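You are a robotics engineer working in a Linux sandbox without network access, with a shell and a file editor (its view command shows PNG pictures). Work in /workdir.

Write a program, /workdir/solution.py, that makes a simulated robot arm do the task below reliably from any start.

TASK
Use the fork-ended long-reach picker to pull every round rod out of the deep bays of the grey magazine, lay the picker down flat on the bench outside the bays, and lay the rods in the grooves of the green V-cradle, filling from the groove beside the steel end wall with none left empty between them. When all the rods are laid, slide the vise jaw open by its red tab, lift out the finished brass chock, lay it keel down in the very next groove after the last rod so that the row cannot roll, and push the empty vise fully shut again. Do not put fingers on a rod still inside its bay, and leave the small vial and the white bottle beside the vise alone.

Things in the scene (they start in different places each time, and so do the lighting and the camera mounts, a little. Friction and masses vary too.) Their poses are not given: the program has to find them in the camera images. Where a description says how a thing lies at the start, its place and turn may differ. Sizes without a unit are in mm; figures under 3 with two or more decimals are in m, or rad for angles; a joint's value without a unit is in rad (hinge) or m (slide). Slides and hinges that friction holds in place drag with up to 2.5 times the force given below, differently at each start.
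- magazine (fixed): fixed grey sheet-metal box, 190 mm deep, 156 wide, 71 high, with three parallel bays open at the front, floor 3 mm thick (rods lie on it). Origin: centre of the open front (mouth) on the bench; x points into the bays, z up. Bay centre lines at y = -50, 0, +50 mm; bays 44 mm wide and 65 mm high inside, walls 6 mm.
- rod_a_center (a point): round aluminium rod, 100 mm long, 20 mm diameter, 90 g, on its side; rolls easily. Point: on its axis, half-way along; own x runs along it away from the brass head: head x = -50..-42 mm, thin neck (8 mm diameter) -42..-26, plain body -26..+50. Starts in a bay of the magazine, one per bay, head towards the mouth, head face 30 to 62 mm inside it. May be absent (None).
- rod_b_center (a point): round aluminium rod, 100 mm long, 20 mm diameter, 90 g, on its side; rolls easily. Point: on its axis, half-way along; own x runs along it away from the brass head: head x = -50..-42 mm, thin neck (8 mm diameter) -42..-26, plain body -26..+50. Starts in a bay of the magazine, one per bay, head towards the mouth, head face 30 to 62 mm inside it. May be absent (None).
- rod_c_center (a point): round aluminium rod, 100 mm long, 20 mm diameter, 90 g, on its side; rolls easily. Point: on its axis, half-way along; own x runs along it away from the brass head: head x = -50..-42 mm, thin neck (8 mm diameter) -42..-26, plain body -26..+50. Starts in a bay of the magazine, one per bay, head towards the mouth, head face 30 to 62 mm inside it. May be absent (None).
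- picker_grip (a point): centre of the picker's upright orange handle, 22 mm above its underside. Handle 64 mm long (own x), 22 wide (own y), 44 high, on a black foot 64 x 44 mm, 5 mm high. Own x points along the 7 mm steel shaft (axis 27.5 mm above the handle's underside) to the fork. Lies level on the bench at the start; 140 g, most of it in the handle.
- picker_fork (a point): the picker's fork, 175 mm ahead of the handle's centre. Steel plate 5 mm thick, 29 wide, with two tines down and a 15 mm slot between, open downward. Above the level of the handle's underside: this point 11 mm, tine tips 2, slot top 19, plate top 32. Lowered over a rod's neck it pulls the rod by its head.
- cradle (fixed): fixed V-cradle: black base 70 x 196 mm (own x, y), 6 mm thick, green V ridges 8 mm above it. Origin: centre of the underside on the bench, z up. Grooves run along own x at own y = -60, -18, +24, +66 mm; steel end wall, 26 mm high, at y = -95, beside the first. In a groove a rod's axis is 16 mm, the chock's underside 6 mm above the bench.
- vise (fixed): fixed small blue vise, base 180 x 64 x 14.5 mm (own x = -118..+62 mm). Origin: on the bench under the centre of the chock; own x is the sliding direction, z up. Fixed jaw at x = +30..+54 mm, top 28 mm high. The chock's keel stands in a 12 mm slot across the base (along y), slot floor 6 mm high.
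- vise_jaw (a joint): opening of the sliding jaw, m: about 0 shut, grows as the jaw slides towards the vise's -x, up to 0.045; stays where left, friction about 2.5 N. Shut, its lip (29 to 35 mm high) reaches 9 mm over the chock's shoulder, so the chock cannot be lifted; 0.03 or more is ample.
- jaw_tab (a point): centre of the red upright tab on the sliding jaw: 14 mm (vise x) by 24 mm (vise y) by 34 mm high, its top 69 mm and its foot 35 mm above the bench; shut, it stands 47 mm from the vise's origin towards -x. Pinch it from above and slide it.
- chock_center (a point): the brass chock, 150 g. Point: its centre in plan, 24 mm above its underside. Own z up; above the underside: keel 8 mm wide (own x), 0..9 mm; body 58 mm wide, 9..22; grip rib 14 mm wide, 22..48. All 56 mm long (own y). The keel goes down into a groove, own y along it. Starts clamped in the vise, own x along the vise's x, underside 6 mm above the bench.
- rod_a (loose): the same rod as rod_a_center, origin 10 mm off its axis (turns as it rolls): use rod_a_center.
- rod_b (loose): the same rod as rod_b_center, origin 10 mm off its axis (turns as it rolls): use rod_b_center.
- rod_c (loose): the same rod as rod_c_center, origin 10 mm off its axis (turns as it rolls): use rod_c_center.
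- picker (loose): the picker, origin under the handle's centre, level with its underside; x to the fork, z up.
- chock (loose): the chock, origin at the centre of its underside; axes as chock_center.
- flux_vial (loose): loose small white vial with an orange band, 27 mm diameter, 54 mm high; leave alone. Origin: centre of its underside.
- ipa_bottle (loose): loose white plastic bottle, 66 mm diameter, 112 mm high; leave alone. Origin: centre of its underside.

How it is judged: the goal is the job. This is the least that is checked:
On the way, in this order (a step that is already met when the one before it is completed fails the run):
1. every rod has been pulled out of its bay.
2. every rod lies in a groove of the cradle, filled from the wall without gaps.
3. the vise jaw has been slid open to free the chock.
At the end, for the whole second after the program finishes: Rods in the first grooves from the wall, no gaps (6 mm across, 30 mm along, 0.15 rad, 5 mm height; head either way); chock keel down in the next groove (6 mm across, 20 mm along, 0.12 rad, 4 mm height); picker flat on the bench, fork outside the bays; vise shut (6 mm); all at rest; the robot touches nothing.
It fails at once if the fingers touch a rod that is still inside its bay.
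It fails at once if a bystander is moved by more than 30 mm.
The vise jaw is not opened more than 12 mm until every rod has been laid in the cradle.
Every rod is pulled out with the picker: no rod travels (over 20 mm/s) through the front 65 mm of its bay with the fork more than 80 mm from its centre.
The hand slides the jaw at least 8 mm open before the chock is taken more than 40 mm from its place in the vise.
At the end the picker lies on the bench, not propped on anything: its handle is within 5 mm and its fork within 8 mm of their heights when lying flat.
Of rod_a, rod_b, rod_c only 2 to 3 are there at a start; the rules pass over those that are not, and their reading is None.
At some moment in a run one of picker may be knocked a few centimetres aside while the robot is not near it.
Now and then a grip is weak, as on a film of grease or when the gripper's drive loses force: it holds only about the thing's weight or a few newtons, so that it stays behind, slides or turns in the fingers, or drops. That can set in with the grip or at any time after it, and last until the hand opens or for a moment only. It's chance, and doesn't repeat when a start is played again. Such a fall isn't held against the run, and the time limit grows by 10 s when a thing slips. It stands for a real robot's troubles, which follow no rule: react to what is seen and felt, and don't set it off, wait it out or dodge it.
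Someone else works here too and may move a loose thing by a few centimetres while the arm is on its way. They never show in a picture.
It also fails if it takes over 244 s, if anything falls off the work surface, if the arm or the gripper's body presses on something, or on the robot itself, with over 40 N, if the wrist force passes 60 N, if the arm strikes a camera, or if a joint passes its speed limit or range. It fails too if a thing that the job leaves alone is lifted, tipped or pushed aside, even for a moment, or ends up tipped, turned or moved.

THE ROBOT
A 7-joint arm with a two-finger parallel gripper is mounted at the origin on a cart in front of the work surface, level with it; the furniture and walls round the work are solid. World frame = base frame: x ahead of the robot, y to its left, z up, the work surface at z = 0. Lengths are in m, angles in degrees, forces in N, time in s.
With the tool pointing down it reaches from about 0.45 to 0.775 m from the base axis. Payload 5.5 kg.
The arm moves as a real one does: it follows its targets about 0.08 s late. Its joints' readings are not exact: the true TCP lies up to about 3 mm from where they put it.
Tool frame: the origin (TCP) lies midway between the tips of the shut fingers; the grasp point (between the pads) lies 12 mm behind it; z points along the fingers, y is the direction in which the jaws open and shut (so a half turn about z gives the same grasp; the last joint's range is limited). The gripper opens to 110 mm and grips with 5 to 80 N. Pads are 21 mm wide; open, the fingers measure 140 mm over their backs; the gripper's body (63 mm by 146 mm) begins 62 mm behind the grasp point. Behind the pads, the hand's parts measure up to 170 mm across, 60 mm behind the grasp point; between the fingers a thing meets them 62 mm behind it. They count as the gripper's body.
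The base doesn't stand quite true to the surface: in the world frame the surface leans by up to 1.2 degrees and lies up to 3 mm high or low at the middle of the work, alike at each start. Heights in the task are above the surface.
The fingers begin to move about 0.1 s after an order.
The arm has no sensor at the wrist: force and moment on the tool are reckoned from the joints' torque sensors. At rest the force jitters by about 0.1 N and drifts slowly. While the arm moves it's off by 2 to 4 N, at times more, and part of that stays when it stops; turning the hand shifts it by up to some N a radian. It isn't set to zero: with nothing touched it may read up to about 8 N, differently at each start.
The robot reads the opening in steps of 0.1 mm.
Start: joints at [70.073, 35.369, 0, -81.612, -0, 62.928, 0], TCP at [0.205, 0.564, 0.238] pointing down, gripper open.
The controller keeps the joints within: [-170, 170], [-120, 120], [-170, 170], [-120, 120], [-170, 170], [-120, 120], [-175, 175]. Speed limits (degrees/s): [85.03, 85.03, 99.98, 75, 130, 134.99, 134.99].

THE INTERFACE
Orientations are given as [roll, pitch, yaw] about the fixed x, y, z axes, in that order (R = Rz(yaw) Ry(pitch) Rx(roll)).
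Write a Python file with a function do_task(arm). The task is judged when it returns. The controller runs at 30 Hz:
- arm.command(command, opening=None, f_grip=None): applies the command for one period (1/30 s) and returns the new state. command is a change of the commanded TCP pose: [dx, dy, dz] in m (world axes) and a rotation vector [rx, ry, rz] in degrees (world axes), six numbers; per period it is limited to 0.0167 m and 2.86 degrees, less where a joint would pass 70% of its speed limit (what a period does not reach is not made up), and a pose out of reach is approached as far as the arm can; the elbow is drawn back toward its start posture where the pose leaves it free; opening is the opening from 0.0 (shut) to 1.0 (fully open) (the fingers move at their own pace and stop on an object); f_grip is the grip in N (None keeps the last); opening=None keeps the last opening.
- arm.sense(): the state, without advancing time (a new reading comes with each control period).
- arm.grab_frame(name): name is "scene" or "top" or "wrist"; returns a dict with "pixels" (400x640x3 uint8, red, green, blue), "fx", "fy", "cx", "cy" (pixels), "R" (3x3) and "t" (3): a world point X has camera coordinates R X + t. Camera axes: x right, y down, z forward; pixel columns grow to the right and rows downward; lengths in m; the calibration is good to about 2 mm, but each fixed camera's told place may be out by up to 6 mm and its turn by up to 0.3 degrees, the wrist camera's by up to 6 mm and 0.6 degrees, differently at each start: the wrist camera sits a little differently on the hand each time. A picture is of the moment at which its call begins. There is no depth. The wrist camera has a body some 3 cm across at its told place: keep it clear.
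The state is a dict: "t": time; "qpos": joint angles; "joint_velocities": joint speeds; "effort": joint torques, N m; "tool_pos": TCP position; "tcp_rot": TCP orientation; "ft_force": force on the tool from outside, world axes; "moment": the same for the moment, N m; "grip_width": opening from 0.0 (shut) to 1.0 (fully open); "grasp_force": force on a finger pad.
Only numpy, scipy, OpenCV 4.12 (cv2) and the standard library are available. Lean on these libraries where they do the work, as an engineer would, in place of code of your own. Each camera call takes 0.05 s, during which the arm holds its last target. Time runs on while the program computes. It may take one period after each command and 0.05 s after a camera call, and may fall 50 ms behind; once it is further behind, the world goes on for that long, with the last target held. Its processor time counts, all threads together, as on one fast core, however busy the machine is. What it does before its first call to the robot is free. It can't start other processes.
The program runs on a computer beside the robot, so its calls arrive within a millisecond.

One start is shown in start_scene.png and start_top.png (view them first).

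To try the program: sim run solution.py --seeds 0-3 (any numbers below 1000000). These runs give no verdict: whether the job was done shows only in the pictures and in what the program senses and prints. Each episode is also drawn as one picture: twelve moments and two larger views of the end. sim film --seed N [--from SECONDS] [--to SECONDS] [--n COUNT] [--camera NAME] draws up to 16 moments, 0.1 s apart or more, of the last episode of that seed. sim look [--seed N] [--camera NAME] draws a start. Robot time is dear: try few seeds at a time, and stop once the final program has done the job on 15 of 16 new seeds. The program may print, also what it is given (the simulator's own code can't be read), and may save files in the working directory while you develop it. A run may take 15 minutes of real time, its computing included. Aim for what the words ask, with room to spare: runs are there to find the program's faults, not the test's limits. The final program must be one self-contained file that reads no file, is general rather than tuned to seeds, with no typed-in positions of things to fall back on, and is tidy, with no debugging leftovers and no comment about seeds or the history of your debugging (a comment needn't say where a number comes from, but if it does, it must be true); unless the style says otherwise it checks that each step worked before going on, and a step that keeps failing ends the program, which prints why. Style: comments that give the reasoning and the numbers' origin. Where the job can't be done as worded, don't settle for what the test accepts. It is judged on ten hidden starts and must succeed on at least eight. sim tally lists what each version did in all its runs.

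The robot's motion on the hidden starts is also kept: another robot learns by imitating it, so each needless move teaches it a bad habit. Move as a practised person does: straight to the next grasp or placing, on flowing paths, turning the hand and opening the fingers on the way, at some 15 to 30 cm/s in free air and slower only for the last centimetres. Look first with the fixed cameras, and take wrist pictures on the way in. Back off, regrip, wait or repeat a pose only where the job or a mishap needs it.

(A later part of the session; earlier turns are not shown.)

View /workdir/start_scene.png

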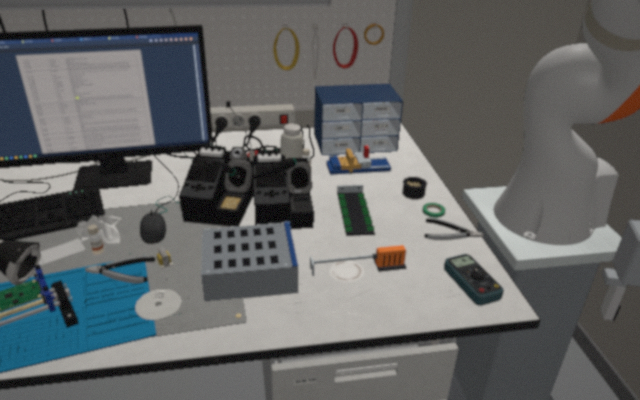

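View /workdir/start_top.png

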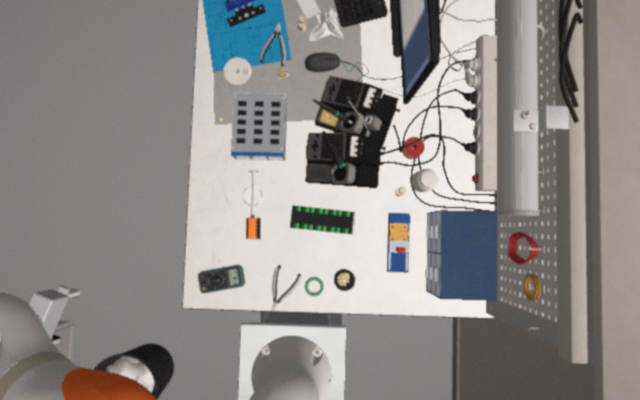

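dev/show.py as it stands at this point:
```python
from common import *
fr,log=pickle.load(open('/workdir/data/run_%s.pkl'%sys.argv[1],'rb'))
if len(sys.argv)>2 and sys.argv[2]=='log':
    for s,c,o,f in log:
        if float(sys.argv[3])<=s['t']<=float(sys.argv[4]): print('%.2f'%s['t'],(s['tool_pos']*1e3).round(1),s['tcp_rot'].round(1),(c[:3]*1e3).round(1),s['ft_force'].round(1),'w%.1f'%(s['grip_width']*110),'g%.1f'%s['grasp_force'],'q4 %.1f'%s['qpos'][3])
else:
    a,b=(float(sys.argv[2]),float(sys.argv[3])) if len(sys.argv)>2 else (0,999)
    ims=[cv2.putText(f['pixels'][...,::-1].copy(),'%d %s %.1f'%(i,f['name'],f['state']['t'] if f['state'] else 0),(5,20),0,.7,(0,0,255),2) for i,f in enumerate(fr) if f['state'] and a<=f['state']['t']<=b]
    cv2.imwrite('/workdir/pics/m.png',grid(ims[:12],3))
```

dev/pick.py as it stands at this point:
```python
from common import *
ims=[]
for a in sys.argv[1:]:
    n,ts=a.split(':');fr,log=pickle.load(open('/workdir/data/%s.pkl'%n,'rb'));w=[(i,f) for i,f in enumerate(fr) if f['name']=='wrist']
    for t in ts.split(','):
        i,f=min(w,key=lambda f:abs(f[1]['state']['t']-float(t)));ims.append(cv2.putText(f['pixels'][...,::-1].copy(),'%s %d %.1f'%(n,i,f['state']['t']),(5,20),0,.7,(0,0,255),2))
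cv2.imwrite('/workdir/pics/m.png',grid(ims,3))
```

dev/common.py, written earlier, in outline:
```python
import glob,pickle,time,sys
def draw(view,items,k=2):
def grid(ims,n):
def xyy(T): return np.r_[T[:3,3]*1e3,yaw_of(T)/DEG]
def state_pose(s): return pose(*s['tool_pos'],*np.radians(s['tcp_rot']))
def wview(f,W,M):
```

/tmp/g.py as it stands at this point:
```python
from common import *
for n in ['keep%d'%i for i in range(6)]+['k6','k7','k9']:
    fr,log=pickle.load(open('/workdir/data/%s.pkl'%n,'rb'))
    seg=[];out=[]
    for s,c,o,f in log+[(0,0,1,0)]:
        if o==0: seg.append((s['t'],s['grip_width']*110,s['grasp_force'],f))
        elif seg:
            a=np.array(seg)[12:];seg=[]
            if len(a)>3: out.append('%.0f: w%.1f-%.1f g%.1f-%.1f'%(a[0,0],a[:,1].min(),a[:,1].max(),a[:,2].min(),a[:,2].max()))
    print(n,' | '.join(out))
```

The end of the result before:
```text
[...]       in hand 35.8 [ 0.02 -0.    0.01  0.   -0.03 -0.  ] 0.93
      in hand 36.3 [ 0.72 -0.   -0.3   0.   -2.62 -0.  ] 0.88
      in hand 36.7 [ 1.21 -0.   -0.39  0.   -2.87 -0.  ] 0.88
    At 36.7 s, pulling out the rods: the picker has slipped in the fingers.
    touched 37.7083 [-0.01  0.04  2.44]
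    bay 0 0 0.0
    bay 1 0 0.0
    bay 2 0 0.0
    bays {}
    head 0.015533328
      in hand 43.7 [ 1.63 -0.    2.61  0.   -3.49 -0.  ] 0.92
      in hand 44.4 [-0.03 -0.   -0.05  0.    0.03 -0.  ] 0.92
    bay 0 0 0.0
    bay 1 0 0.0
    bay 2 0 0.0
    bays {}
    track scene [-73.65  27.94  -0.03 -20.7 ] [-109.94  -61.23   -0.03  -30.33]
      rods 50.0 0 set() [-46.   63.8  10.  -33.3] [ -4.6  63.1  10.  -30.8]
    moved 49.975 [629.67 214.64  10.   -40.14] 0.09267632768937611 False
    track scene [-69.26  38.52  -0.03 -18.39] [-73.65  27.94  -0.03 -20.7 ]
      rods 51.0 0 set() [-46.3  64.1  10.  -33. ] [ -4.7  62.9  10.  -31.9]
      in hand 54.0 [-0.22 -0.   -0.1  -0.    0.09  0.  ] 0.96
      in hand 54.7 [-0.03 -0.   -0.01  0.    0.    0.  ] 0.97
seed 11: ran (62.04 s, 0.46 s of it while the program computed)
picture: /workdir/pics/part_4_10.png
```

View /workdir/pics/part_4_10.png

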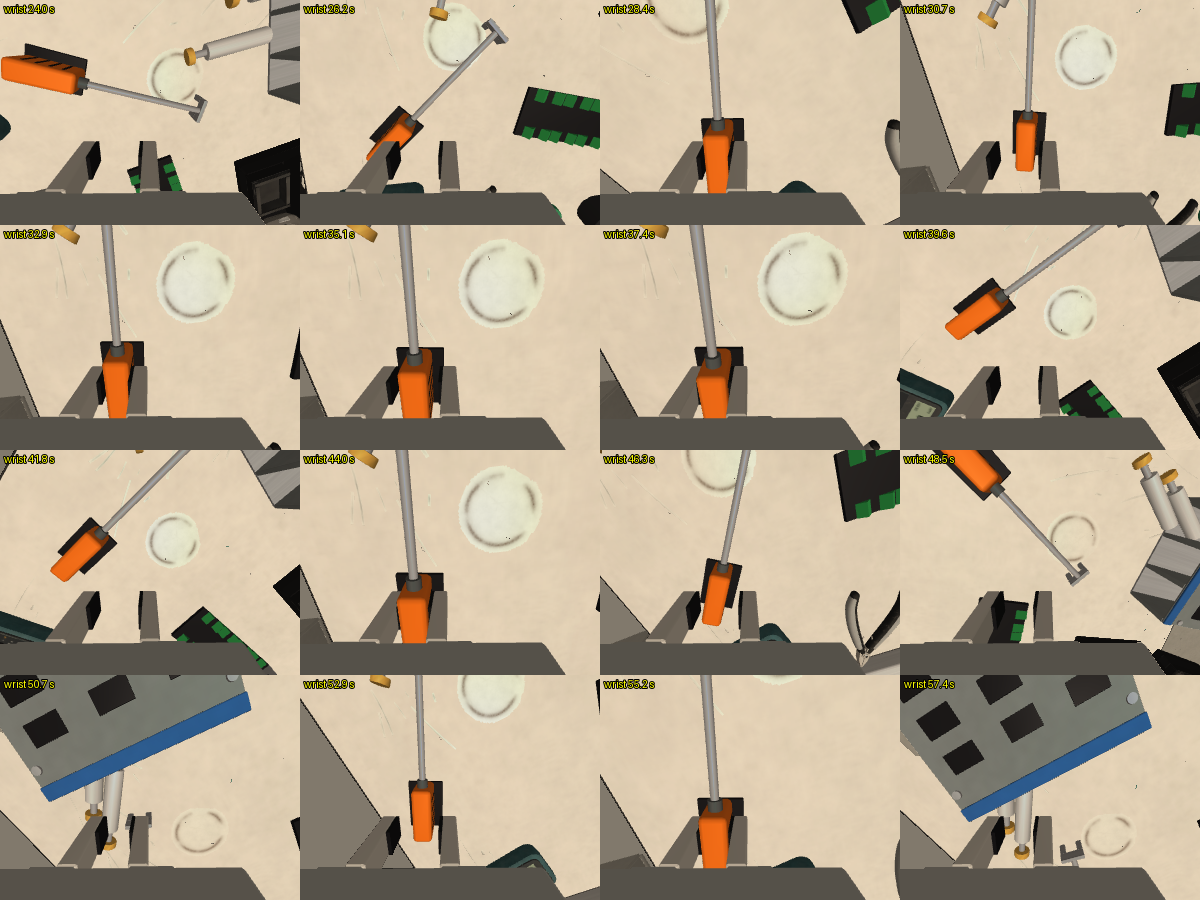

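```bash
cd /workdir/dev; cp ../data/j9.pkl ../data/run_1.pkl; cp ../data/j11.pkl ../data/run_2.pkl; python3 show.py 1 log 16.3 18.6 | awk 'NR%3==0'; python3 show.py 2 log 49.6 50.5| awk 'NR%2==0'; cd ..; sim film --seed 9 --from 15.5 --to 19.5 --n 12 --camera wrist
```

View /workdir/pics/part_5_9.png

```text
16.38 [529.5 114.4  41.7] [179.7 -11.1 179.9] [ 0.2 -0.  -0. ] [-0.4 -2.4 -2.5] w21.9 g20.0 q4 -86.7
16.52 [530.1 114.4  41.5] [179.7 -12.8 179.9] [-0.4  0.   0. ] [-2.4 -2.1 -2.7] w21.9 g20.0 q4 -85.0
16.62 [528.6 114.4  41.6] [179.7 -12.9 179.9] [-2.  0.  0.] [-1.5 -1.9 -4.6] w21.9 g20.0 q4 -85.1
16.73 [522.9 114.5  41.7] [179.7 -12.9 179.9] [-3.6  0.   0.1] [-1.1 -3.3 -2.9] w21.9 g20.0 q4 -86.3
16.82 [512.6 114.5  41.8] [179.7 -13.  179.9] [-4.   0.   0.1] [-1.1 -0.7 -2.4] w21.9 g20.0 q4 -88.3
16.93 [500.7 114.5  42. ] [179.7 -13.  179.9] [-4.   0.   0.1] [-1.6 -1.1 -1.3] w21.9 g20.0 q4 -90.6
17.02 [488.7 114.6  42.2] [179.7 -13.  179.9] [-4.   0.   0.1] [-1.3 -3.3 -3.4] w21.9 g20.0 q4 -92.9
17.12 [476.7 114.7  42.4] [179.7 -13.  179.9] [-4.   0.   0.1] [-0.2 -2.7 -2.2] w21.9 g20.0 q4 -95.1
17.23 [464.7 114.7  42.6] [179.7 -13.  179.9] [-4.   0.   0.1] [-2.8 -2.7 -2.9] w21.9 g20.0 q4 -97.3
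17.32 [452.8 114.8  42.7] [179.7 -13.  179.9] [-3.7  0.   0. ] [-2.5 -2.9 -3.4] w21.9 g20.0 q4 -99.5
17.43 [441.8 114.8  42.8] [179.7 -13.  179.9] [-3.4  0.  -0.1] [-1.8 -2.1 -0.3] w21.9 g20.0 q4 -101.4
17.52 [431.6 114.9  42.6] [179.7 -13.  179.9] [-3.3  0.  -0.1] [-1.9 -2.1 -1.9] w21.9 g20.0 q4 -103.2
17.62 [421.6 114.9  42.2] [179.7 -13.  179.9] [-3.3  0.  -0.1] [-1.6 -1.6 -2.1] w21.9 g20.0 q4 -104.9
17.73 [411.6 115.   41.8] [179.7 -13.  179.9] [-3.3  0.  -0.1] [-1.4 -0.1 -1.1] w21.9 g20.0 q4 -106.6
17.82 [401.6 115.   41.5] [179.7 -13.  179.9] [-3.2  0.  -0.1] [-3.6 -1.  -3.8] w21.9 g20.0 q4 -108.3
17.93 [392.1 115.1  41.1] [179.7 -13.  179.9] [-2.3  0.  -0.1] [-2.8 -1.1 -2.9] w21.9 g20.0 q4 -109.8
18.02 [385.4 115.1  40.9] [179.7 -13.  179.9] [-0.7  0.  -0. ] [-2.6 -1.6 -0.7] w21.9 g20.0 q4 -110.9
18.12 [383.1 115.2  40.9] [179.7 -13.  179.9] [0.3 0.  0.3] [-2.5 -1.9 -2.7] w21.9 g20.0 q4 -111.3
18.23 [383.6 115.1  41.8] [179.7 -13.  179.9] [ 0.6 -0.   1. ] [-2.3 -2.3 -2.9] w21.9 g20.0 q4 -111.2
18.32 [385.3 115.1  44.7] [179.7 -13.  179.9] [ 0.3 -0.   2. ] [-1.9 -2.  -4.2] w21.9 g20.0 q4 -111.0
18.43 [386.3 115.1  50.5] [179.7 -13.  179.9] [ 0.1 -0.   2.6] [-2.2 -2.5 -3.2] w21.9 g20.0 q4 -110.9
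18.52 [386.7 115.1  57.8] [179.7 -13.  179.9] [ 0.  -0.   2.1] [-1.4 -2.3 -1.8] w21.9 g20.0 q4 -110.9
49.66 [ 478.6 -265.7   30.3] [179.1  -1.5 -87.9] [ 0.   0.  -0.1] [-2.8  1.7 -0.9] w29.9 g0.0 q4 -95.9
49.73 [ 478.6 -265.7   29.7] [179.1  -1.5 -87.9] [0. 0. 0.] [-3.   1.  -0.5] w29.9 g0.0 q4 -95.9
49.79 [ 478.6 -265.8   29.7] [179.2  -1.5 -87.9] [0. 0. 0.] [-3.4  1.  -0.5] w25.2 g0.0 q4 -95.9
49.86 [ 477.2 -265.8   29.6] [178.9  -1.4 -87.9] [0. 0. 0.] [-12.9   0.3   6.2] w13.8 g25.0 q4 -96.0
49.92 [ 477.3 -265.8   29.6] [179.   -1.4 -87.9] [0.  0.  0.1] [-19.4   0.2  12.8] w13.8 g25.0 q4 -96.0
49.99 [ 477.3 -265.8   29.7] [179.   -1.4 -87.9] [-0.  -0.   0.7] [-15.1  -1.6  -2.1] w13.8 g25.0 q4 -96.0
50.06 [ 477.5 -265.7   30.7] [179.   -1.5 -87.9] [-0.  -0.   1.7] [-9.2  0.7 -2.4] w14.0 g7.4 q4 -96.0
50.12 [ 477.7 -265.7   33.4] [179.   -1.5 -87.9] [-0.  -0.   2.7] [-8.5  0.4 -2.5] w14.1 g6.1 q4 -96.0
50.19 [ 477.8 -265.7   38.1] [179.1  -1.5 -87.9] [-0.  -0.   3.2] [-7.7 -1.  -2.9] w14.1 g6.0 q4 -96.1
50.26 [ 478.  -265.8   44.2] [179.1  -1.5 -87.9] [-0.  -0.   3.3] [-3.3 -0.3 -2.4] w14.0 g6.0 q4 -96.2
50.33 [ 478.2 -265.8   50.9] [179.1  -1.6 -87.9] [-0.1  0.2  3.2] [-2.1  2.5 -1. ] w13.8 g6.0 q4 -96.3
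50.39 [ 478.1 -265.6   57.3] [179.1  -1.6 -88. ] [-0.3  1.1  2.5] [-2.  -0.5 -2.7] w5.3 g1.4 q4 -96.4
50.46 [ 477.8 -264.    62.7] [179.2  -1.7 -88.7] [-0.5  1.9  1.5] [0.4 0.2 1.1] w1.3 g0.0 q4 -96.6
picture: /workdir/pics/part_5_9.png
```

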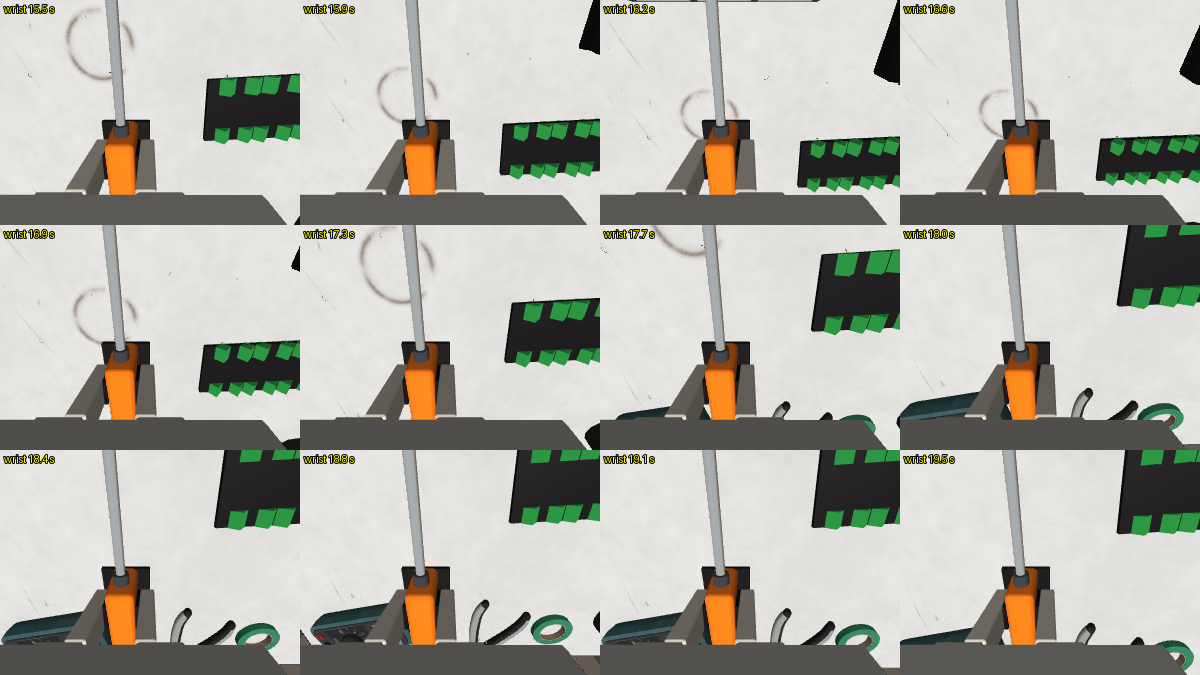

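```bash
cd /workdir/dev; awk '/^seed 9:/,/^seed 10:/' /tmp/o | sed -n '22,48p' | cut -c1-150; python3 show.py 1 log 5.8 40 | awk 'NR%6==0' | cut -c1-50 | head -175 | pr -3 -t -w 170
```

```text
    head -0.014388323
    At 18.5 s, pulling out the rods: the rod has not come out.
    bay 0 4 1.0
    bay 1 4 1.0
    bay 2 4 0.91
    bays {0: array([116.95, -45.16]), 1: array([62.6 ,  0.31]), 2: array([79.87, 51.64])}
      in hand 25.9 [ 0.   -0.    0.02  0.    0.12 -0.  ] 0.9
      in hand 26.7 [-0.01 -0.   -0.02  0.    0.   -0.  ] 0.9
      in hand 28.0 [-0.03  0.    0.03 -0.    0.12  0.  ] 0.87
    head 0.42462456
      in hand 30.4 [ 0.03 -0.    0.08 -0.    0.03 -0.  ] 0.9
      in hand 31.0 [ 0.02 -0.    0.06  0.    0.03 -0.  ] 0.9
      in hand 32.0 [-0.   -0.   -0.01  0.    0.01 -0.  ] 0.9
    head 0.41714904
      in hand 34.0 [ 0.04 -0.    0.1  -0.    0.05 -0.  ] 0.9
      in hand 34.6 [ 0.02 -0.   -0.    0.   -0.05 -0.  ] 0.9
      in hand 35.7 [-0.02 -0.   -0.03  0.    0.03 -0.  ] 0.9
    head 0.41094533
      in hand 37.8 [ 0.01 -0.    0.04  0.    0.04 -0.  ] 0.9
      in hand 38.5 [ 0.01 -0.   -0.02  0.   -0.09 -0.  ] 0.9
      rods 41.0 0 set() [-59.3 -52.1   9.9  -5.7] [-60.5  -6.4   9.9  -5.4] [-60.   52.2   9.9   0.1]
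      in hand 43.5 [-1.79  0.75 -2.18 -0.   -1.63  0.49] 0.95
      rods 45.1 0 {1, 2} [ -2.2 -59.4  16.1   0.3] [-60.3  -6.2   9.9  -5.4] [-59.8  52.3   9.9   0.1]
    track scene [-160.98   69.84   -0.05   39.39] [-129.85  110.11    0.01   40.03]
      rods 46.4 1 set() [ -2.3 -59.5  16.1   0.2] [-60.1  -5.8   9.9  -5.4] [-60.4  53.1   9.9   0.2]
      in hand 49.0 [-1.4   0.46 -2.04  0.    1.84  0.22] 0.9
      rods 50.5 1 {2} [ -1.9 -59.4  16.1  -0.2] [ -2.3 -17.2  16.1   0.3] [-60.5  53.1   9.9   0.2]
5.99 [429.   72.2  15. ] [ 179.6   -4.9 -174.3] [0	 17.49 [434.9 114.9  42.7] [179.7 -13.	179.9] [-3.	  28.84 [501.8	68.7  52.3] [179.7 -18.5 179.9] [-3.
6.24 [428.9  72.2  15.2] [ 179.6   -4.9 -174.2] [	 17.69 [414.9 115.   42. ] [179.7 -13.	179.9] [-3.	  29.04 [478.1	68.8  56.5] [179.7 -19.8 179.9] [-3.
6.44 [429.   72.2  25.3] [ 179.6   -4.9 -174.2] [	 17.89 [395.1 115.1  41.2] [179.7 -13.	179.9] [-2.	  29.24 [454.9	68.9  60.5] [179.6 -21.1 179.9] [-3.
6.64 [436.4  70.6  41.2] [ 179.6   -4.9 -176.2] [	 18.09 [383.3 115.1  40.8] [179.7 -13.	179.9] [0.1	  29.44 [434.1	69.   61.7] [179.6 -21.7 179.9] [-3.
6.89 [453.8  67.4  42.9] [179.7	 -4.9 180. ] [ 3.4	 18.29 [384.7 115.1  43.4] [179.7 -13.	179.9] [ 0.	  29.64 [414.1	69.1  61.1] [179.6 -21.7 179.9] [-3.
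7.09 [478.   67.1  42.5] [179.7	 -4.9 179.7] [ 5.	 18.49 [386.6 115.1  55.3] [179.7 -13.	179.9] [ 0.	  29.84 [395.2	69.3  60.3] [179.6 -21.7 179.9] [-1.
7.29 [508.1  66.8  42.1] [179.7	 -4.9 179.7] [ 5.	 18.74 [386.9 115.   65.8] [179.6 -12.9 179.9] [-0.	  30.04 [388.8	69.3  60.4] [179.6 -21.7 179.9] [0.5
7.49 [536.8  66.6  41.7] [179.7	 -4.9 179.7] [ 3.	 18.94 [386.6 115.   61.3] [179.6 -11.9 179.9] [-0.	  30.24 [391.5	69.3  65.7] [179.6 -21.7 179.9] [ 0.
7.69 [549.3  66.4  41.4] [179.7	 -6.5 179.7] [ 0.4	 19.14 [385.9 115.1  51.5] [179.7 -10.	179.9] [-0.	  30.54 [392.7	69.2  81.9] [179.6 -21.7 179.9] [0.2
7.89 [552.3  66.4  41.4] [179.7 -11.7 179.7] [ 0.1	 19.34 [385.4 115.1  41.5] [179.7  -8.2 179.9] [-0.	  30.74 [398.3	73.3  82.1] [179.6 -20.3 179.9] [ 3.
8.14 [552.7  66.3  41.4] [179.7 -12.8 179.7] [-0.	 19.54 [384.8 115.2  31.6] [179.7  -6.3 179.9] [-0.	  30.94 [421.6	91.6  64.8] [179.7 -14.3 179.9] [ 4.
8.34 [552.7  66.3  41.3] [179.7 -12.8 179.7] [-0.	 19.74 [384.4 115.3  23.4] [179.7  -5.1 179.9] [-0.	  31.19 [445.9 110.5  47. ] [179.7  -8.1 179.8] [ 2.
8.54 [552.6  66.3  41.5] [179.7 -12.8 179.7] [ 0.	 19.94 [384.3 115.4  18.1] [179.7  -5.	179.9] [-0.	  31.39 [463.8 114.4  43.1] [179.7  -6.8 179.9] [ 4.
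8.74 [552.7  66.3  51.6] [179.7 -12.9 179.7] [ 0.1	 20.14 [384.3 115.4  16.9] [179.7  -5.	179.9] [0.	  31.59 [492.4 114.3  42.6] [179.7  -6.7 179.8] [ 3.
8.94 [553.1  66.1  74.5] [179.7 -12.8 179.9] [-0.3	 20.34 [384.3 115.4  16.9] [179.7  -5.	179.9] [ 0.	  31.79 [508.2 114.2  42.4] [179.7  -7.7 179.8] [ 0.
9.14 [549.3  63.9  87.7] [-179.9  -12.3 -173.7] [-	 20.54 [384.3 115.3  24.2] [179.7  -5.	179.9] [ 0.	  31.99 [511.6 114.1  42. ] [179.7 -12.9 179.9] [ 0.
9.34 [539.7  59.6  87.6] [-179.	  -11.2 -159.4] [-	 20.74 [384.7 115.2  46.4] [179.7  -5.	179.9] [ 0.	  32.24 [509.4 114.2  42. ] [179.7 -14.7 179.9] [-2.
9.54 [530.   55.   86.6] [-178.	  -10.1 -144.4] [-	 20.94 [385.1 115.   70.3] [179.7  -5.	179.9] [ 0.	  32.44 [490.8 114.2  42.3] [179.7 -14.7 179.9] [-4.
9.74 [520.2  50.4  85.6] [-176.9   -8.8 -129.5] [-	 21.14 [387.8 112.7  88.5] [ 179.8   -4.9 -177.1] [	  32.64 [466.8 114.3  42.7] [179.7 -14.7 179.9] [-4.
9.94 [510.4  45.9  84.6] [-175.8   -7.6 -114.6] [-	 21.34 [398.2 103.2  90.2] [-179.3   -4.8 -164.2] [	  32.84 [444.2 114.4  42.9] [179.7 -14.7 179.9] [-3.
10.19 [499.9  41.1  83.5] [-174.5   -6.3  -98.8] [	 21.54 [410.2  92.2  88.8] [-178.3   -4.7 -149.3] [	  33.04 [425.  114.6  42.5] [179.7 -14.7 179.9] [-3.
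10.39 [490.8  36.9  82.5] [-173.4   -5.	  -85. ] [	 21.74 [422.2  81.3  87.4] [-177.2   -4.5 -134.3] [	  33.24 [405.1 114.7  41.7] [179.7 -14.7 179.9] [-3.
10.59 [481.2  32.6  81.6] [-172.1   -3.9  -71.1] [	 21.94 [434.3  70.4  86. ] [-176.1   -4.3 -119.3] [	  33.44 [387.3 114.8  41. ] [179.7 -14.7 179.9] [-1.
10.89 [477.4  31.2  81.1] [-171.6   -3.4  -65.7] [	 22.14 [446.3  59.5  84.6] [-174.9   -4.  -104.4] [	  33.64 [383.3 114.8  41.4] [179.7 -14.7 179.9] [ 0.
11.09 [480.7  32.9  80.8] [-172.2   -3.5  -72. ] [	 22.39 [458.1  48.9  83.2] [-173.7   -3.8  -89.6] [	  33.84 [386.2 114.8  48.4] [179.7 -14.7 179.9] [ 0.
11.29 [489.1  37.5  80.6] [-173.5   -3.7  -86.3] [	 22.59 [469.7  38.3  81.8] [-172.4   -3.6  -75.1] [	  34.14 [387.  114.8  63.3] [179.6 -14.7 179.9] [0.5
11.49 [498.   42.   80.4] [-174.7   -3.9 -101.2] [	 22.84 [477.1  31.3  80.8] [-171.6   -3.5  -65.8] [	  34.34 [396.3 121.9  63.7] [179.7 -13.5 179.9] [ 4.
11.69 [506.8  46.5  80.2] [-175.9   -4.2 -116.2] [	 23.04 [475.1  33.3  80.7] [-171.8   -3.6  -68.3] [	  34.54 [424.  144.   53.6] [179.7 -10.1 179.9] [ 4.
11.89 [515.6  51.1  80.1] [-177.    -4.4 -131.2] [	 23.24 [465.5  42.2  80.8] [-172.9   -3.9  -80.3] [	  34.79 [448.5 162.8  44.9] [179.7  -7.2 179.9] [ 2.
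12.09 [524.4  55.7  79.8] [-178.1   -4.6 -146.1] [	 23.44 [454.2  52.8  80.9] [-174.2   -4.4  -94.9] [	  34.99 [468.8 165.6  43.4] [179.7  -6.7 179.9] [ 5.
12.29 [533.2  60.3  79.6] [-179.1   -4.7 -161.1] [	 23.64 [442.6  63.4  81.1] [-175.4   -4.9 -109.8] [	  35.19 [498.4 165.5  43. ] [179.7  -6.7 179.8] [ 4.
12.49 [541.4  64.6  79. ] [ 180.    -4.8 -175.2] [	 23.84 [431.   74.   81.2] [-176.5   -5.3 -124.8] [	  35.39 [522.4 165.4  42.7] [179.7  -6.9 179.8] [ 1.
12.74 [544.4  66.3  71.1] [179.7  -4.9 179.6] [-0.	 24.04 [419.3  84.8  81.4] [-177.6   -5.8 -139.7] [	  35.59 [528.3 165.3  42.4] [179.7 -11.1 179.9] [ 0.
12.94 [543.6  66.5  57.4] [179.7  -4.8 179.4] [-0.	 24.24 [407.7  95.5  81.4] [-178.6   -6.2 -154.7] [	  35.84 [529.8 165.2  42.1] [179.7 -14.6 179.9] [-0.
13.14 [543.2  66.6  42.7] [179.7  -4.8 179.3] [-0.	 24.44 [396.1 106.2  81.5] [-179.6   -6.6 -169.6] [	  36.04 [519.8 165.3  44.7] [179.7 -15.5 179.9] [-3.
13.34 [542.9  66.8  26.8] [179.7  -4.8 179.3] [-0.	 24.69 [387.9 113.6  75.9] [ 179.7   -6.8 -179.8] [	  36.24 [497.5 165.4  50.2] [179.7 -17.4 179.9] [-3.
13.54 [542.7  66.9  14.8] [179.7  -4.8 179.3] [-0.	 24.89 [387.2 114.3  65.8] [179.7  -6.8 179.7] [-0.	  36.44 [474.2 165.4  56. ] [179.7 -19.3 179.9] [-3.
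13.74 [542.7  67.   13.1] [179.7  -4.8 179.3] [ 0.	 25.09 [386.5 115.   52.9] [179.7  -6.8 179.6] [-0.	  36.64 [451.7 165.5  61.2] [179.7 -21.1 179.9] [-3.
13.99 [542.7  67.   13.8] [179.7  -4.9 179.3] [ 0.	 25.29 [386.3 115.2  37.3] [179.7  -6.8 179.6] [-0.	  36.84 [431.6 165.6  62.4] [179.7 -21.7 179.9] [-3.
14.19 [542.7  66.9  26.7] [179.7  -4.9 179.3] [-0.	 25.49 [386.1 115.3  22.1] [179.7  -6.8 179.6] [-0.	  37.04 [411.6 165.7  61.6] [179.7 -21.7 179.9] [-3.
14.39 [535.9  66.9  40.6] [179.7  -4.9 179.3] [-3.	 25.69 [386.  115.3  15.9] [179.7  -6.8 179.6] [0.	  37.24 [393.8 165.8  61. ] [179.7 -21.7 179.9] [-1.
14.59 [513.5  67.1  41.9] [179.7  -5.  179.3] [-4.	 25.94 [386.  115.4  15.7] [179.7  -6.8 179.6] [0.	  37.44 [389.8 165.8  61.4] [179.7 -21.7 179.9] [ 0.
14.79 [489.5  67.5  42.2] [179.7  -5.  179.3] [-4.	 26.14 [386.  115.3  20.6] [179.7  -6.8 179.6] [ 0.	  37.64 [392.7 165.8  68.3] [179.7 -21.7 179.9] [ 0.
14.99 [465.7  67.9  42.6] [179.7  -5.  179.3] [-3.	 26.34 [388.4 113.8  38.5] [179.7  -6.7 179.6] [ 2.	  37.94 [393.4 165.6  83.2] [179.7 -21.7 180. ] [-0.
15.19 [451.7  80.2  42.9] [179.7  -5.  179.4] [-0.	 26.54 [410.4  98.2  43.8] [179.7  -6.7 179.7] [ 5.	  38.14 [393.3 160.3  82.3] [ 179.6  -20.  -175.7] [
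15.44 [451. 110.  43.] [179.7  -5.  179.8] [1.	1.	 26.79 [442.2  75.3  43.1] [179.7  -6.7 179.8] [ 3.	  38.34 [392.2 144.5  68.5] [ 179.4  -15.  -162.8] [
15.64 [463.9 114.8  43. ] [179.7  -5.  179.9] [ 4.	 26.99 [459.7  69.2  42.8] [179.7  -6.7 179.8] [ 4.	  38.59 [390.9 126.5  52.6] [ 179.3   -9.4 -148. ] [
15.84 [492.9 114.7  42.6] [179.7  -5.  179.8] [ 5.	 27.19 [487.6  69.   42.4] [179.7  -6.7 179.8] [ 5.	  38.79 [390.2 117.5  39.3] [ 179.2   -6.6 -140.8] [
16.04 [519.6 114.5  42.2] [179.7  -5.  179.8] [ 1.	 27.39 [517.6  68.8  41.9] [179.7  -6.7 179.8] [ 5.	  38.99 [389.9 117.2  25.4] [ 179.2   -6.3 -140.1] [
16.24 [527.4 114.5  41.9] [179.7  -7.5 179.9] [ 0.	 27.59 [547.   68.7  41.5] [179.7  -6.7 179.8] [ 3.	  39.19 [389.8 117.3  18.7] [ 179.2   -6.3 -140.1] [
16.49 [530.2 114.4  41.5] [179.7 -12.6 179.9] [-0.	 27.79 [562.2  68.5  41.3] [179.7  -7.6 179.8] [ 0.	  39.39 [389.8 117.3  16.9] [ 179.2   -6.3 -140.1] [
16.69 [525.4 114.5  41.6] [179.7 -12.9 179.9] [-3.	 27.99 [565.4  68.5  41. ] [179.7 -12.7 179.9] [ 0.	  39.59 [389.8 117.3  16.9] [ 179.2   -6.3 -140.1] [
16.89 [504.7 114.5  42. ] [179.7 -13.  179.9] [-4.	 28.24 [564.8  68.5  41.1] [179.7 -14.8 179.9] [-2.	  39.79 [389.8 117.2  21.7] [ 179.2   -6.3 -140.1] [
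17.09 [480.7 114.6  42.3] [179.7 -13.  179.9] [-4.	 28.44 [548.9  68.6  44. ] [179.7 -15.7 179.9] [-3.	  39.99 [390.2 117.1  42.4] [ 179.2   -6.3 -140.1] [
17.29 [456.7 114.7  42.7] [179.7 -13.  179.9] [-3.	 28.64 [525.5  68.6  48.1] [179.7 -17.1 179.9] [-3.
```

```bash
cd /workdir/dev; python3 pick.py j9:3.5,10.8,22.8,13.8,16.4,32; python3 show.py 1 log 15.8 16.9 | cut -c1-110
```

View /workdir/pics/m.png

```text
15.81 [487.9 114.7  42.6] [179.7  -5.  179.9] [ 5.  -0.  -0.1] [-1.4 -1.8 -1.7] w21.9 g20.0 q4 -100.3
15.84 [492.9 114.7  42.6] [179.7  -5.  179.8] [ 5.  -0.  -0.1] [-1.3 -1.2 -2.5] w21.9 g20.0 q4 -99.4
15.88 [497.9 114.7  42.5] [179.7  -5.  179.8] [ 4.9 -0.  -0.1] [-1.4 -1.6 -2.9] w21.9 g20.0 q4 -98.5
15.91 [502.8 114.6  42.4] [179.7  -5.  179.8] [ 4.5 -0.  -0.1] [-1.8 -2.7 -4.5] w21.9 g20.0 q4 -97.6
15.94 [507.6 114.6  42.4] [179.7  -5.  179.8] [ 4.1 -0.  -0.1] [-3.1 -0.9 -1.8] w21.9 g20.0 q4 -96.7
15.97 [512.1 114.6  42.3] [179.7  -5.  179.8] [ 3.4 -0.  -0. ] [-0.9 -0.9 -0.9] w21.9 g20.0 q4 -95.9
16.01 [516.2 114.5  42.3] [179.7  -5.  179.8] [ 2.6 -0.  -0. ] [-2.6 -4.4 -2.4] w21.9 g20.0 q4 -95.1
16.04 [519.6 114.5  42.2] [179.7  -5.  179.8] [ 1.8 -0.  -0. ] [-2.6 -1.9 -3.5] w21.9 g20.0 q4 -94.5
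16.07 [522.2 114.5  42.2] [179.7  -5.  179.8] [ 1.2 -0.  -0. ] [-3.5 -2.7 -2.6] w21.9 g20.0 q4 -93.9
16.11 [524.1 114.5  42.1] [179.7  -5.2 179.9] [ 0.8 -0.  -0. ] [-1.7 -0.9 -3.7] w21.9 g20.0 q4 -93.4
16.14 [525.5 114.5  42.1] [179.7  -5.5 179.9] [ 0.5 -0.  -0. ] [-3.7 -0.8 -3.9] w21.9 g20.0 q4 -92.9
16.18 [526.3 114.5  42. ] [179.7  -6.  179.9] [ 0.4 -0.  -0. ] [-3.9 -1.3 -2.8] w21.9 g20.0 q4 -92.3
16.21 [526.9 114.5  41.9] [179.7  -6.6 179.9] [ 0.5 -0.  -0.1] [-3.3 -1.2 -1.7] w21.9 g20.0 q4 -91.6
16.24 [527.4 114.5  41.9] [179.7  -7.5 179.9] [ 0.5 -0.  -0.1] [-4.7 -1.1 -2.7] w21.9 g20.0 q4 -90.7
16.27 [528.  114.5  41.9] [179.7  -8.4 179.9] [ 0.5 -0.  -0.1] [-3.8 -1.6 -1.6] w21.9 g20.0 q4 -89.7
16.31 [528.5 114.5  41.8] [179.7  -9.4 179.9] [ 0.4 -0.  -0. ] [-3.1 -2.  -3. ] w21.9 g20.0 q4 -88.6
16.34 [529.  114.5  41.8] [179.7 -10.3 179.9] [ 0.3 -0.  -0. ] [-0.9 -2.8 -2.1] w21.9 g20.0 q4 -87.6
16.38 [529.5 114.4  41.7] [179.7 -11.1 179.9] [ 0.2 -0.  -0. ] [-0.4 -2.4 -2.5] w21.9 g20.0 q4 -86.7
16.41 [529.9 114.4  41.7] [179.7 -11.8 179.9] [ 0.1  0.  -0. ] [-2.1 -2.4 -1.8] w21.9 g20.0 q4 -86.0
16.49 [530.2 114.4  41.5] [179.7 -12.6 179.9] [-0.1  0.  -0. ] [-2.7 -1.5 -3.2] w21.9 g20.0 q4 -85.1
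16.52 [530.1 114.4  41.5] [179.7 -12.8 179.9] [-0.4  0.   0. ] [-2.4 -2.1 -2.7] w21.9 g20.0 q4 -85.0
16.56 [529.9 114.4  41.6] [179.7 -12.9 179.9] [-0.8  0.   0. ] [-2.  -3.  -3.8] w21.9 g20.0 q4 -84.9
16.59 [529.5 114.4  41.6] [179.7 -12.9 179.9] [-1.3  0.   0. ] [-1.3 -2.8 -4.1] w21.9 g20.0 q4 -85.0
16.62 [528.6 114.4  41.6] [179.7 -12.9 179.9] [-2.  0.  0.] [-1.5 -1.9 -4.6] w21.9 g20.0 q4 -85.1
16.66 [527.3 114.4  41.6] [179.7 -12.9 179.9] [-2.7  0.   0. ] [-0.8 -2.1 -2.2] w21.9 g20.0 q4 -85.4
16.69 [525.4 114.5  41.6] [179.7 -12.9 179.9] [-3.2  0.   0. ] [-1.4 -0.9 -1.5] w21.9 g20.0 q4 -85.7
16.73 [522.9 114.5  41.7] [179.7 -12.9 179.9] [-3.6  0.   0.1] [-1.1 -3.3 -2.9] w21.9 g20.0 q4 -86.3
16.76 [519.8 114.5  41.7] [179.7 -13.  179.9] [-3.9  0.   0.1] [-1.2 -2.1 -2.4] w21.9 g20.0 q4 -86.9
16.79 [516.3 114.5  41.8] [179.7 -13.  179.9] [-4.   0.   0.1] [-1.7 -3.4 -2. ] w21.9 g20.0 q4 -87.6
16.82 [512.6 114.5  41.8] [179.7 -13.  179.9] [-4.   0.   0.1] [-1.1 -0.7 -2.4] w21.9 g20.0 q4 -88.3
16.86 [508.7 114.5  41.9] [179.7 -13.  179.9] [-4.   0.   0.1] [-0.5 -0.9 -3.7] w21.9 g20.0 q4 -89.1
16.89 [504.7 114.5  42. ] [179.7 -13.  179.9] [-4.   0.   0.1] [-0.8 -3.5 -2. ] w21.9 g20.0 q4 -89.8
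```

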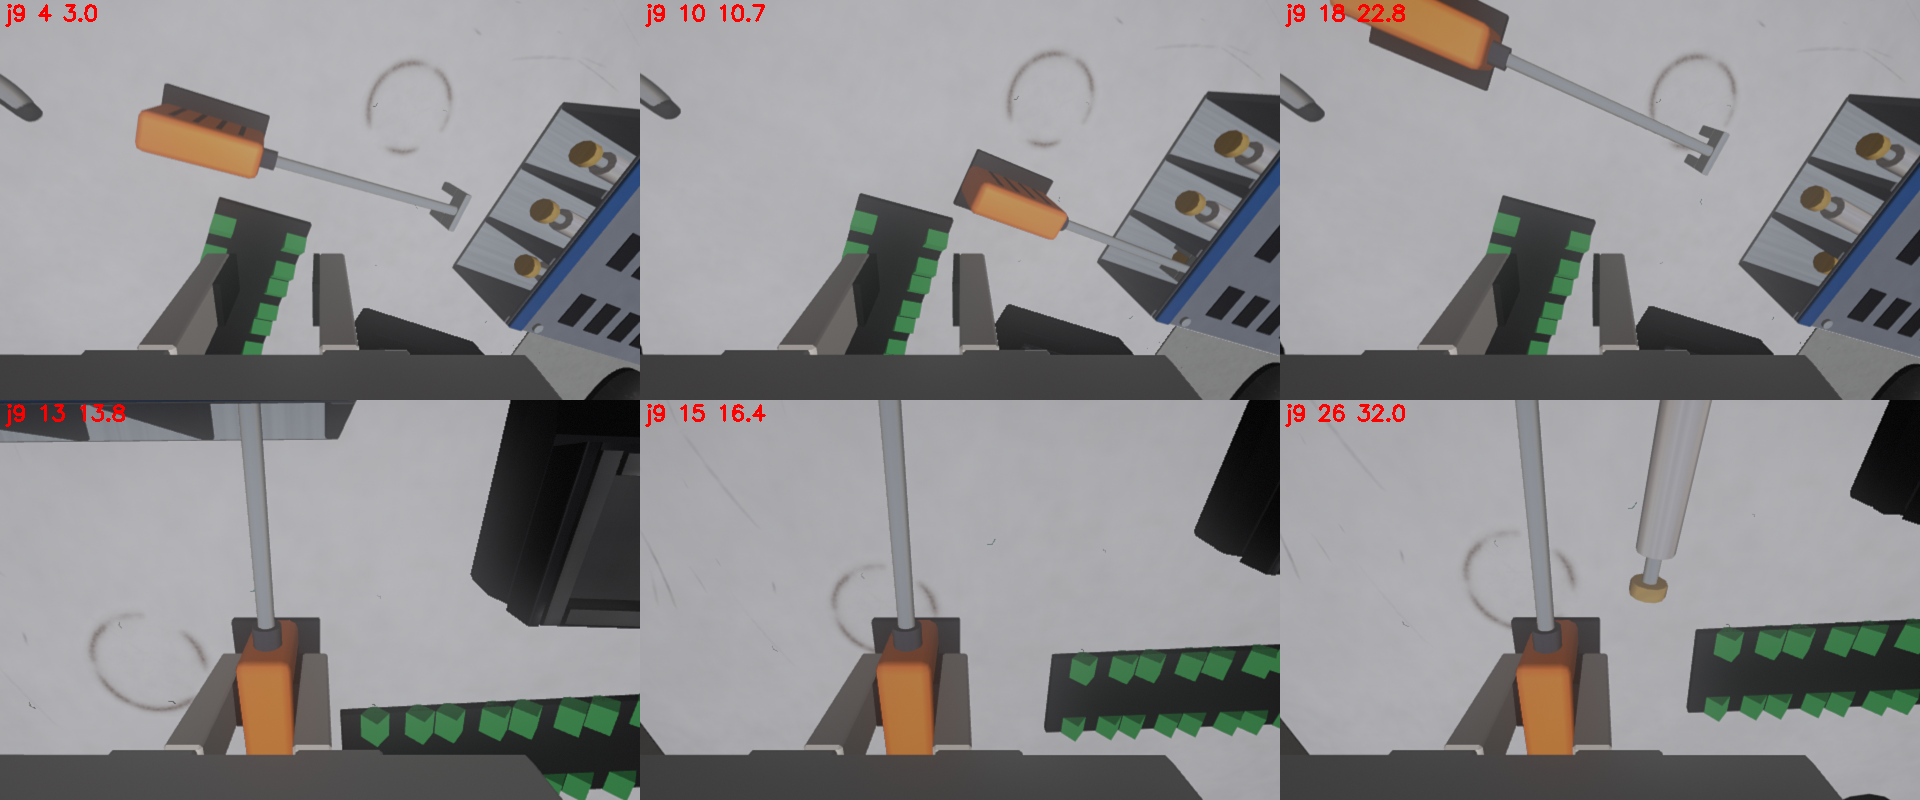

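```bash
cd /workdir/dev; awk '/^seed 11:/,0' /tmp/o | grep -v "in hand\|  rods" | tail -32 | cut -c1-150;  python3 pick.py j11:44.3,45,48.2,48.7,50.9,51.2
```

View /workdir/pics/m.png

```text
    INJECT picker 0.92 7.11
    At 7.5 s, pulling out the rods: the picker is not seen in the fingers.
    touched 7.825 [-0.09 -0.83 27.91]
    head 0.43582648
    head 0.43880963
    head 0.43261105
    track scene [-103.02  -89.52   -7.2   -27.07] [ -88.21 -119.7    -0.02  -30.08]
    moved 32.2917 [574.43 122.8   10.    -7.79] 0.004218369501331389 True
    track scene [-103.08  -89.38   -7.97  -27.29] [-103.02  -89.52   -7.2   -27.07]
    track scene [-107.53  -96.32  -13.68  -29.46] [-103.08  -89.38   -7.97  -27.29]
    vise True
    vise True
      tab 2.5581788023433667 [-0.17 -3.9 ] 1.0
      tab 36.77923442814827 [ 1.22 -2.57] 1.0
    track top [-100.87  -82.76   -0.09  -28.1 ] [-107.77  -97.45  -13.7   -29.59]
      chock 48.7 [ 2.93  7.28  0.39  0.17  0.01 -0.84]
    INJECT chock 1.08 50.97
    At 50.4 s, laying the chock: it slipped out of the fingers.
      chock 50.9 [-2.05 -0.31  0.36  0.23  0.4  -0.4 ]
      chock 51.2 [-0.12 -0.36 -0.01  0.03  0.27  0.18]
      chock 55.8 [-0.69  0.16  0.28  0.16  0.46 -0.29]
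      tab 37.015369896587366 [ 0.58 -3.95] 1.0
      tab 0.8079949949360427 [ 0.63 -2.71] 1.0
    track top [-100.83  -82.87   -0.09  -28.11] [-100.87  -82.76   -0.09  -28.1 ]
    Done.
    [1.3  4.54 3.6 ] [-0.16  0.46  0.15] -2.0970455247289035 [0.48 0.54] [-0.04  0.03  0.3   0.1   0.1  -0.11  0.14]
    /workdir/data/run_937570.pkl t=60.6
seed 8 drawn, picture: /workdir/pics/film_44_8.png
seed 9 drawn, picture: /workdir/pics/film_44_9.png
seed 10 drawn, picture: /workdir/pics/film_44_10.png
seed 11 drawn, picture: /workdir/pics/film_44_11.png
4 run
```

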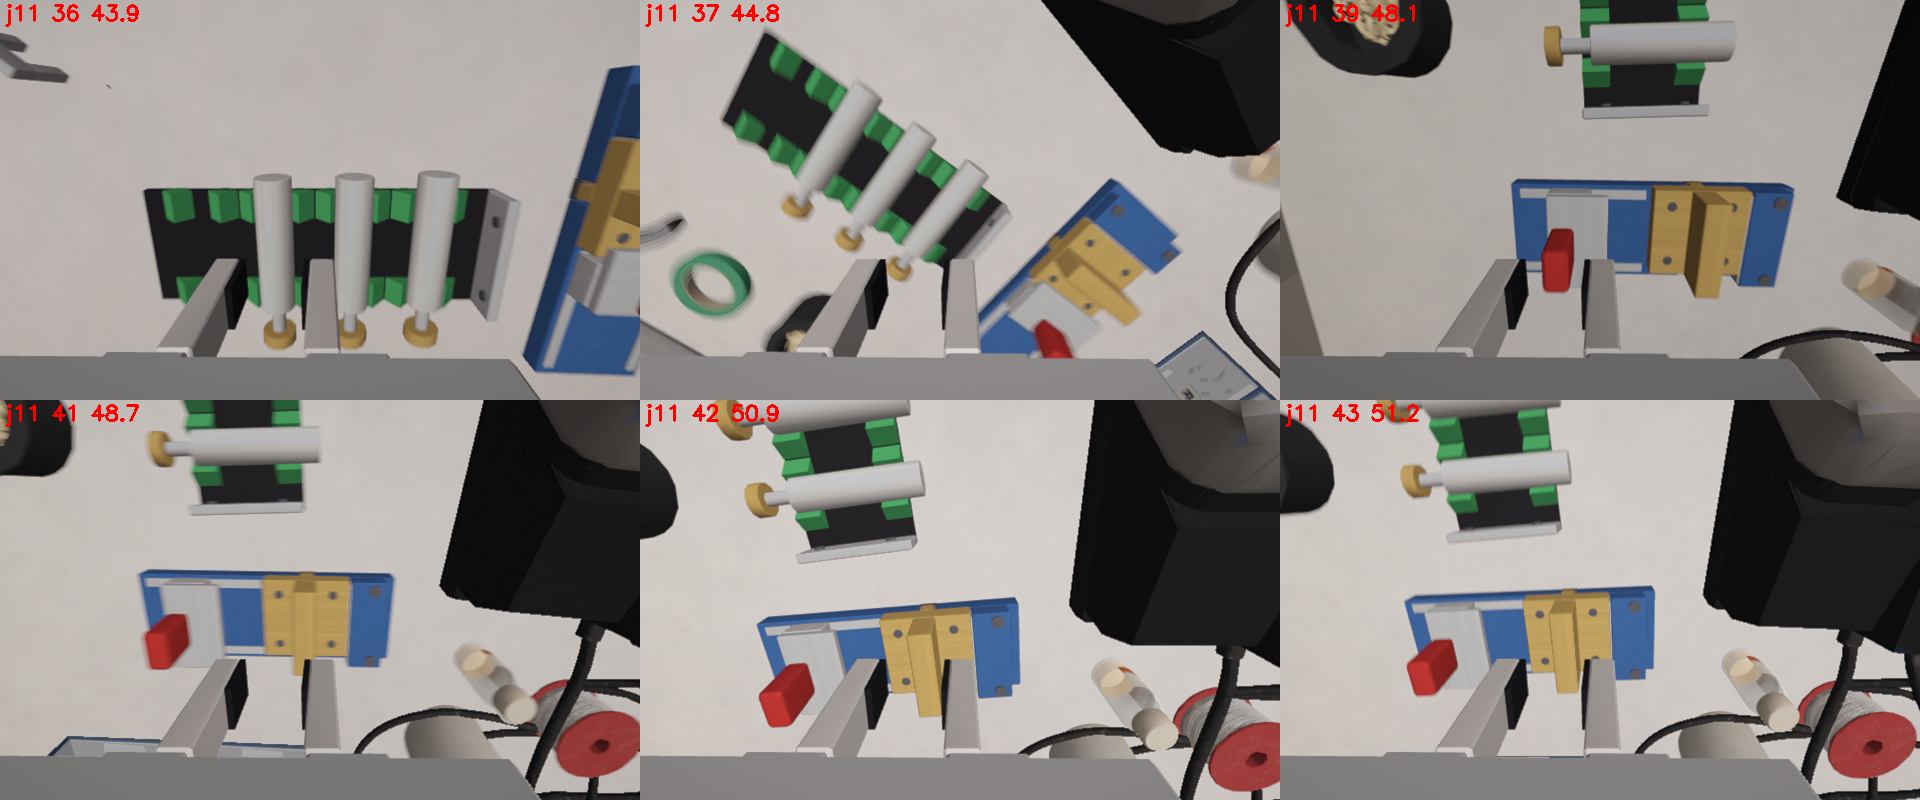

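```bash
cd /workdir/dev; cat > lag.py <<'E'
from common import *
rows=[]
for n in ['j11','j9','j6','j7','k6']:
    fr,log=pickle.load(open('/workdir/data/%s.pkl'%n,'rb'))
    W,M=replay(fr)
    ws=[f for f in fr if f['name']=='wrist']
    for f in ws[-8:]:
        W.learn(wview(f,W,M),'vise',VISE,20)
    for f in ws[1:]:
        v=wview(f,W,M);st=f['state']
        tw=v.screws@np.radians(st['joint_velocities'])
        for name,shape in (('cradle',CRADLE),('vise',VISE),('magazine',MAGAZINE)):
            T=W.fixture(name)
            if len(Outline(v,shape,v.cam@T,1).points)<100: continue
            T2,sh=refine(v,shape,T,(6,6,0,0,0,0),14)
            if sh<.6: continue
            p=T[:3,3]
            vel=tw[:3]+np.cross(tw[3:],p)
            cam=inv(v.cam)[:3,3];ray=p-cam
            vel=vel-ray*vel[2]/ray[2]
            rows.append((*vel[:2]*1e3,*(T2-T)[:2,3]*1e3))
R=np.array(rows);print(len(R))
V=R[:,:2].ravel();E=R[:,2:].ravel();print('tau ms',V@E/(V@V)*1e3, 'rms',E.std(),(E-V*(V@E)/(V@V)).std())
o=np.argsort(V)
print(np.c_[V[o],E[o]][np.abs(V[o])>70].T.round(1))
E
python3 lag.py
```

```text
220
tau ms 1.8234665079844665 rms 0.7092157980378013 0.6881082084215635
[[-250.8 -236.1 -196.7 -170.1 -163.7 -159.3 -158.8 -154.3 -153.3 -151.5 -149.9 -148.9 -148.1 -146.2 -145.  -144.6 -144.6 -143.1 -142.6 -141.8 -141.5 -139.5 -139.2 -133.8 -133.7 -133.5 -133.3 -132.9
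  -132.8 -132.8 -131.  -130.4 -127.3 -126.8 -124.5 -124.5 -122.5 -122.  -121.6 -120.2 -119.8 -119.3 -117.  -110.2 -108.9 -105.1 -104.1 -104.1 -103.9 -103.8 -103.1 -102.5  -99.9  -99.5  -98.4  -94.5
   -93.   -92.3  -90.4  -90.3  -90.2  -88.7  -88.4  -88.4  -87.8  -87.7  -85.6  -85.   -84.2  -84.2  -84.1  -83.5  -76.3  -75.4  -75.   -74.7  -74.3  -73.   -72.8  -72.8  -70.8   70.4   70.7   74.7
    75.5   75.8   76.6   77.1   78.7   79.5   80.    81.4   81.4   82.    84.6   89.8   95.8   96.1   96.2  100.   101.2  101.7  101.9  102.8  103.1  103.4  103.7  104.4  105.2  110.1  111.2  111.8
   115.9  118.6  119.2  121.2  122.2  123.9  124.8  127.3  128.2  130.4  131.8  135.6  138.4  139.7  139.8  144.1  144.8  146.7  148.4  148.6  150.2  150.3  150.8  151.9  152.8  152.8  153.4  156.4
   157.4  157.5  161.8  162.7  164.7  165.3  168.3  168.7  169.8  175.1  175.6  176.7  178.1  178.9  179.4  181.3  182.1  182.3  182.9  184.6  186.9  228.8  232.3  260.6  260.7  263.6  274.8  390.8
   438.5  438.7]
 [   0.1   -0.1   -0.7   -0.2   -0.3   -0.2   -8.9    0.1    0.2   -0.6    0.2   -0.5   -0.2    0.5    0.4   -1.9   -0.7   -0.1   -0.1    0.9    0.1   -1.6    0.     0.1    0.7    0.1    0.2    0.1
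     0.1    0.4    0.3   -0.5   -0.     0.4   -0.1    0.2   -1.1    0.4    0.1    0.4   -1.6    0.2    0.5    0.    -0.3    0.4   -0.4    0.9   -0.4    0.4    0.2    0.1   -0.5   -0.2   -0.1   -0.4
    -0.    -0.    -0.     0.1   -0.5    0.1   -0.6   -0.3   -0.3   -0.2   -0.2    0.2   -0.1    0.    -0.5    0.2    0.    -0.1   -0.2   -1.2   -0.2    0.2    0.5   -0.2   -1.3    0.6    0.4    0.6
    -0.2   -0.4   -0.5    0.    -0.3    0.5    0.3    0.     0.1   -0.5   -0.4    0.1   -0.5   -0.6   -0.3   -0.4   -1.8   -0.1   -0.1   -0.     0.7   -0.5    0.2    0.3    0.4    0.7    0.1   -0.5
     0.6    0.9    0.7    0.4    0.8    1.5    0.     0.1    0.     0.2    0.2    1.2   -0.    -0.5    0.1    0.5   -0.3   -0.2   -0.2    0.1    0.7    0.2   -0.4    0.5    0.6    0.2    0.3    3.
     0.6   -0.1    0.7    0.7    0.7    0.8    0.2    0.6    2.9    1.2    0.1    0.9    0.3    0.2    0.2    0.    -0.1    0.1    0.3    0.3    0.1    0.8    4.3   -0.3   -0.5    0.9    0.     0.1
     0.1    0.1]]
```

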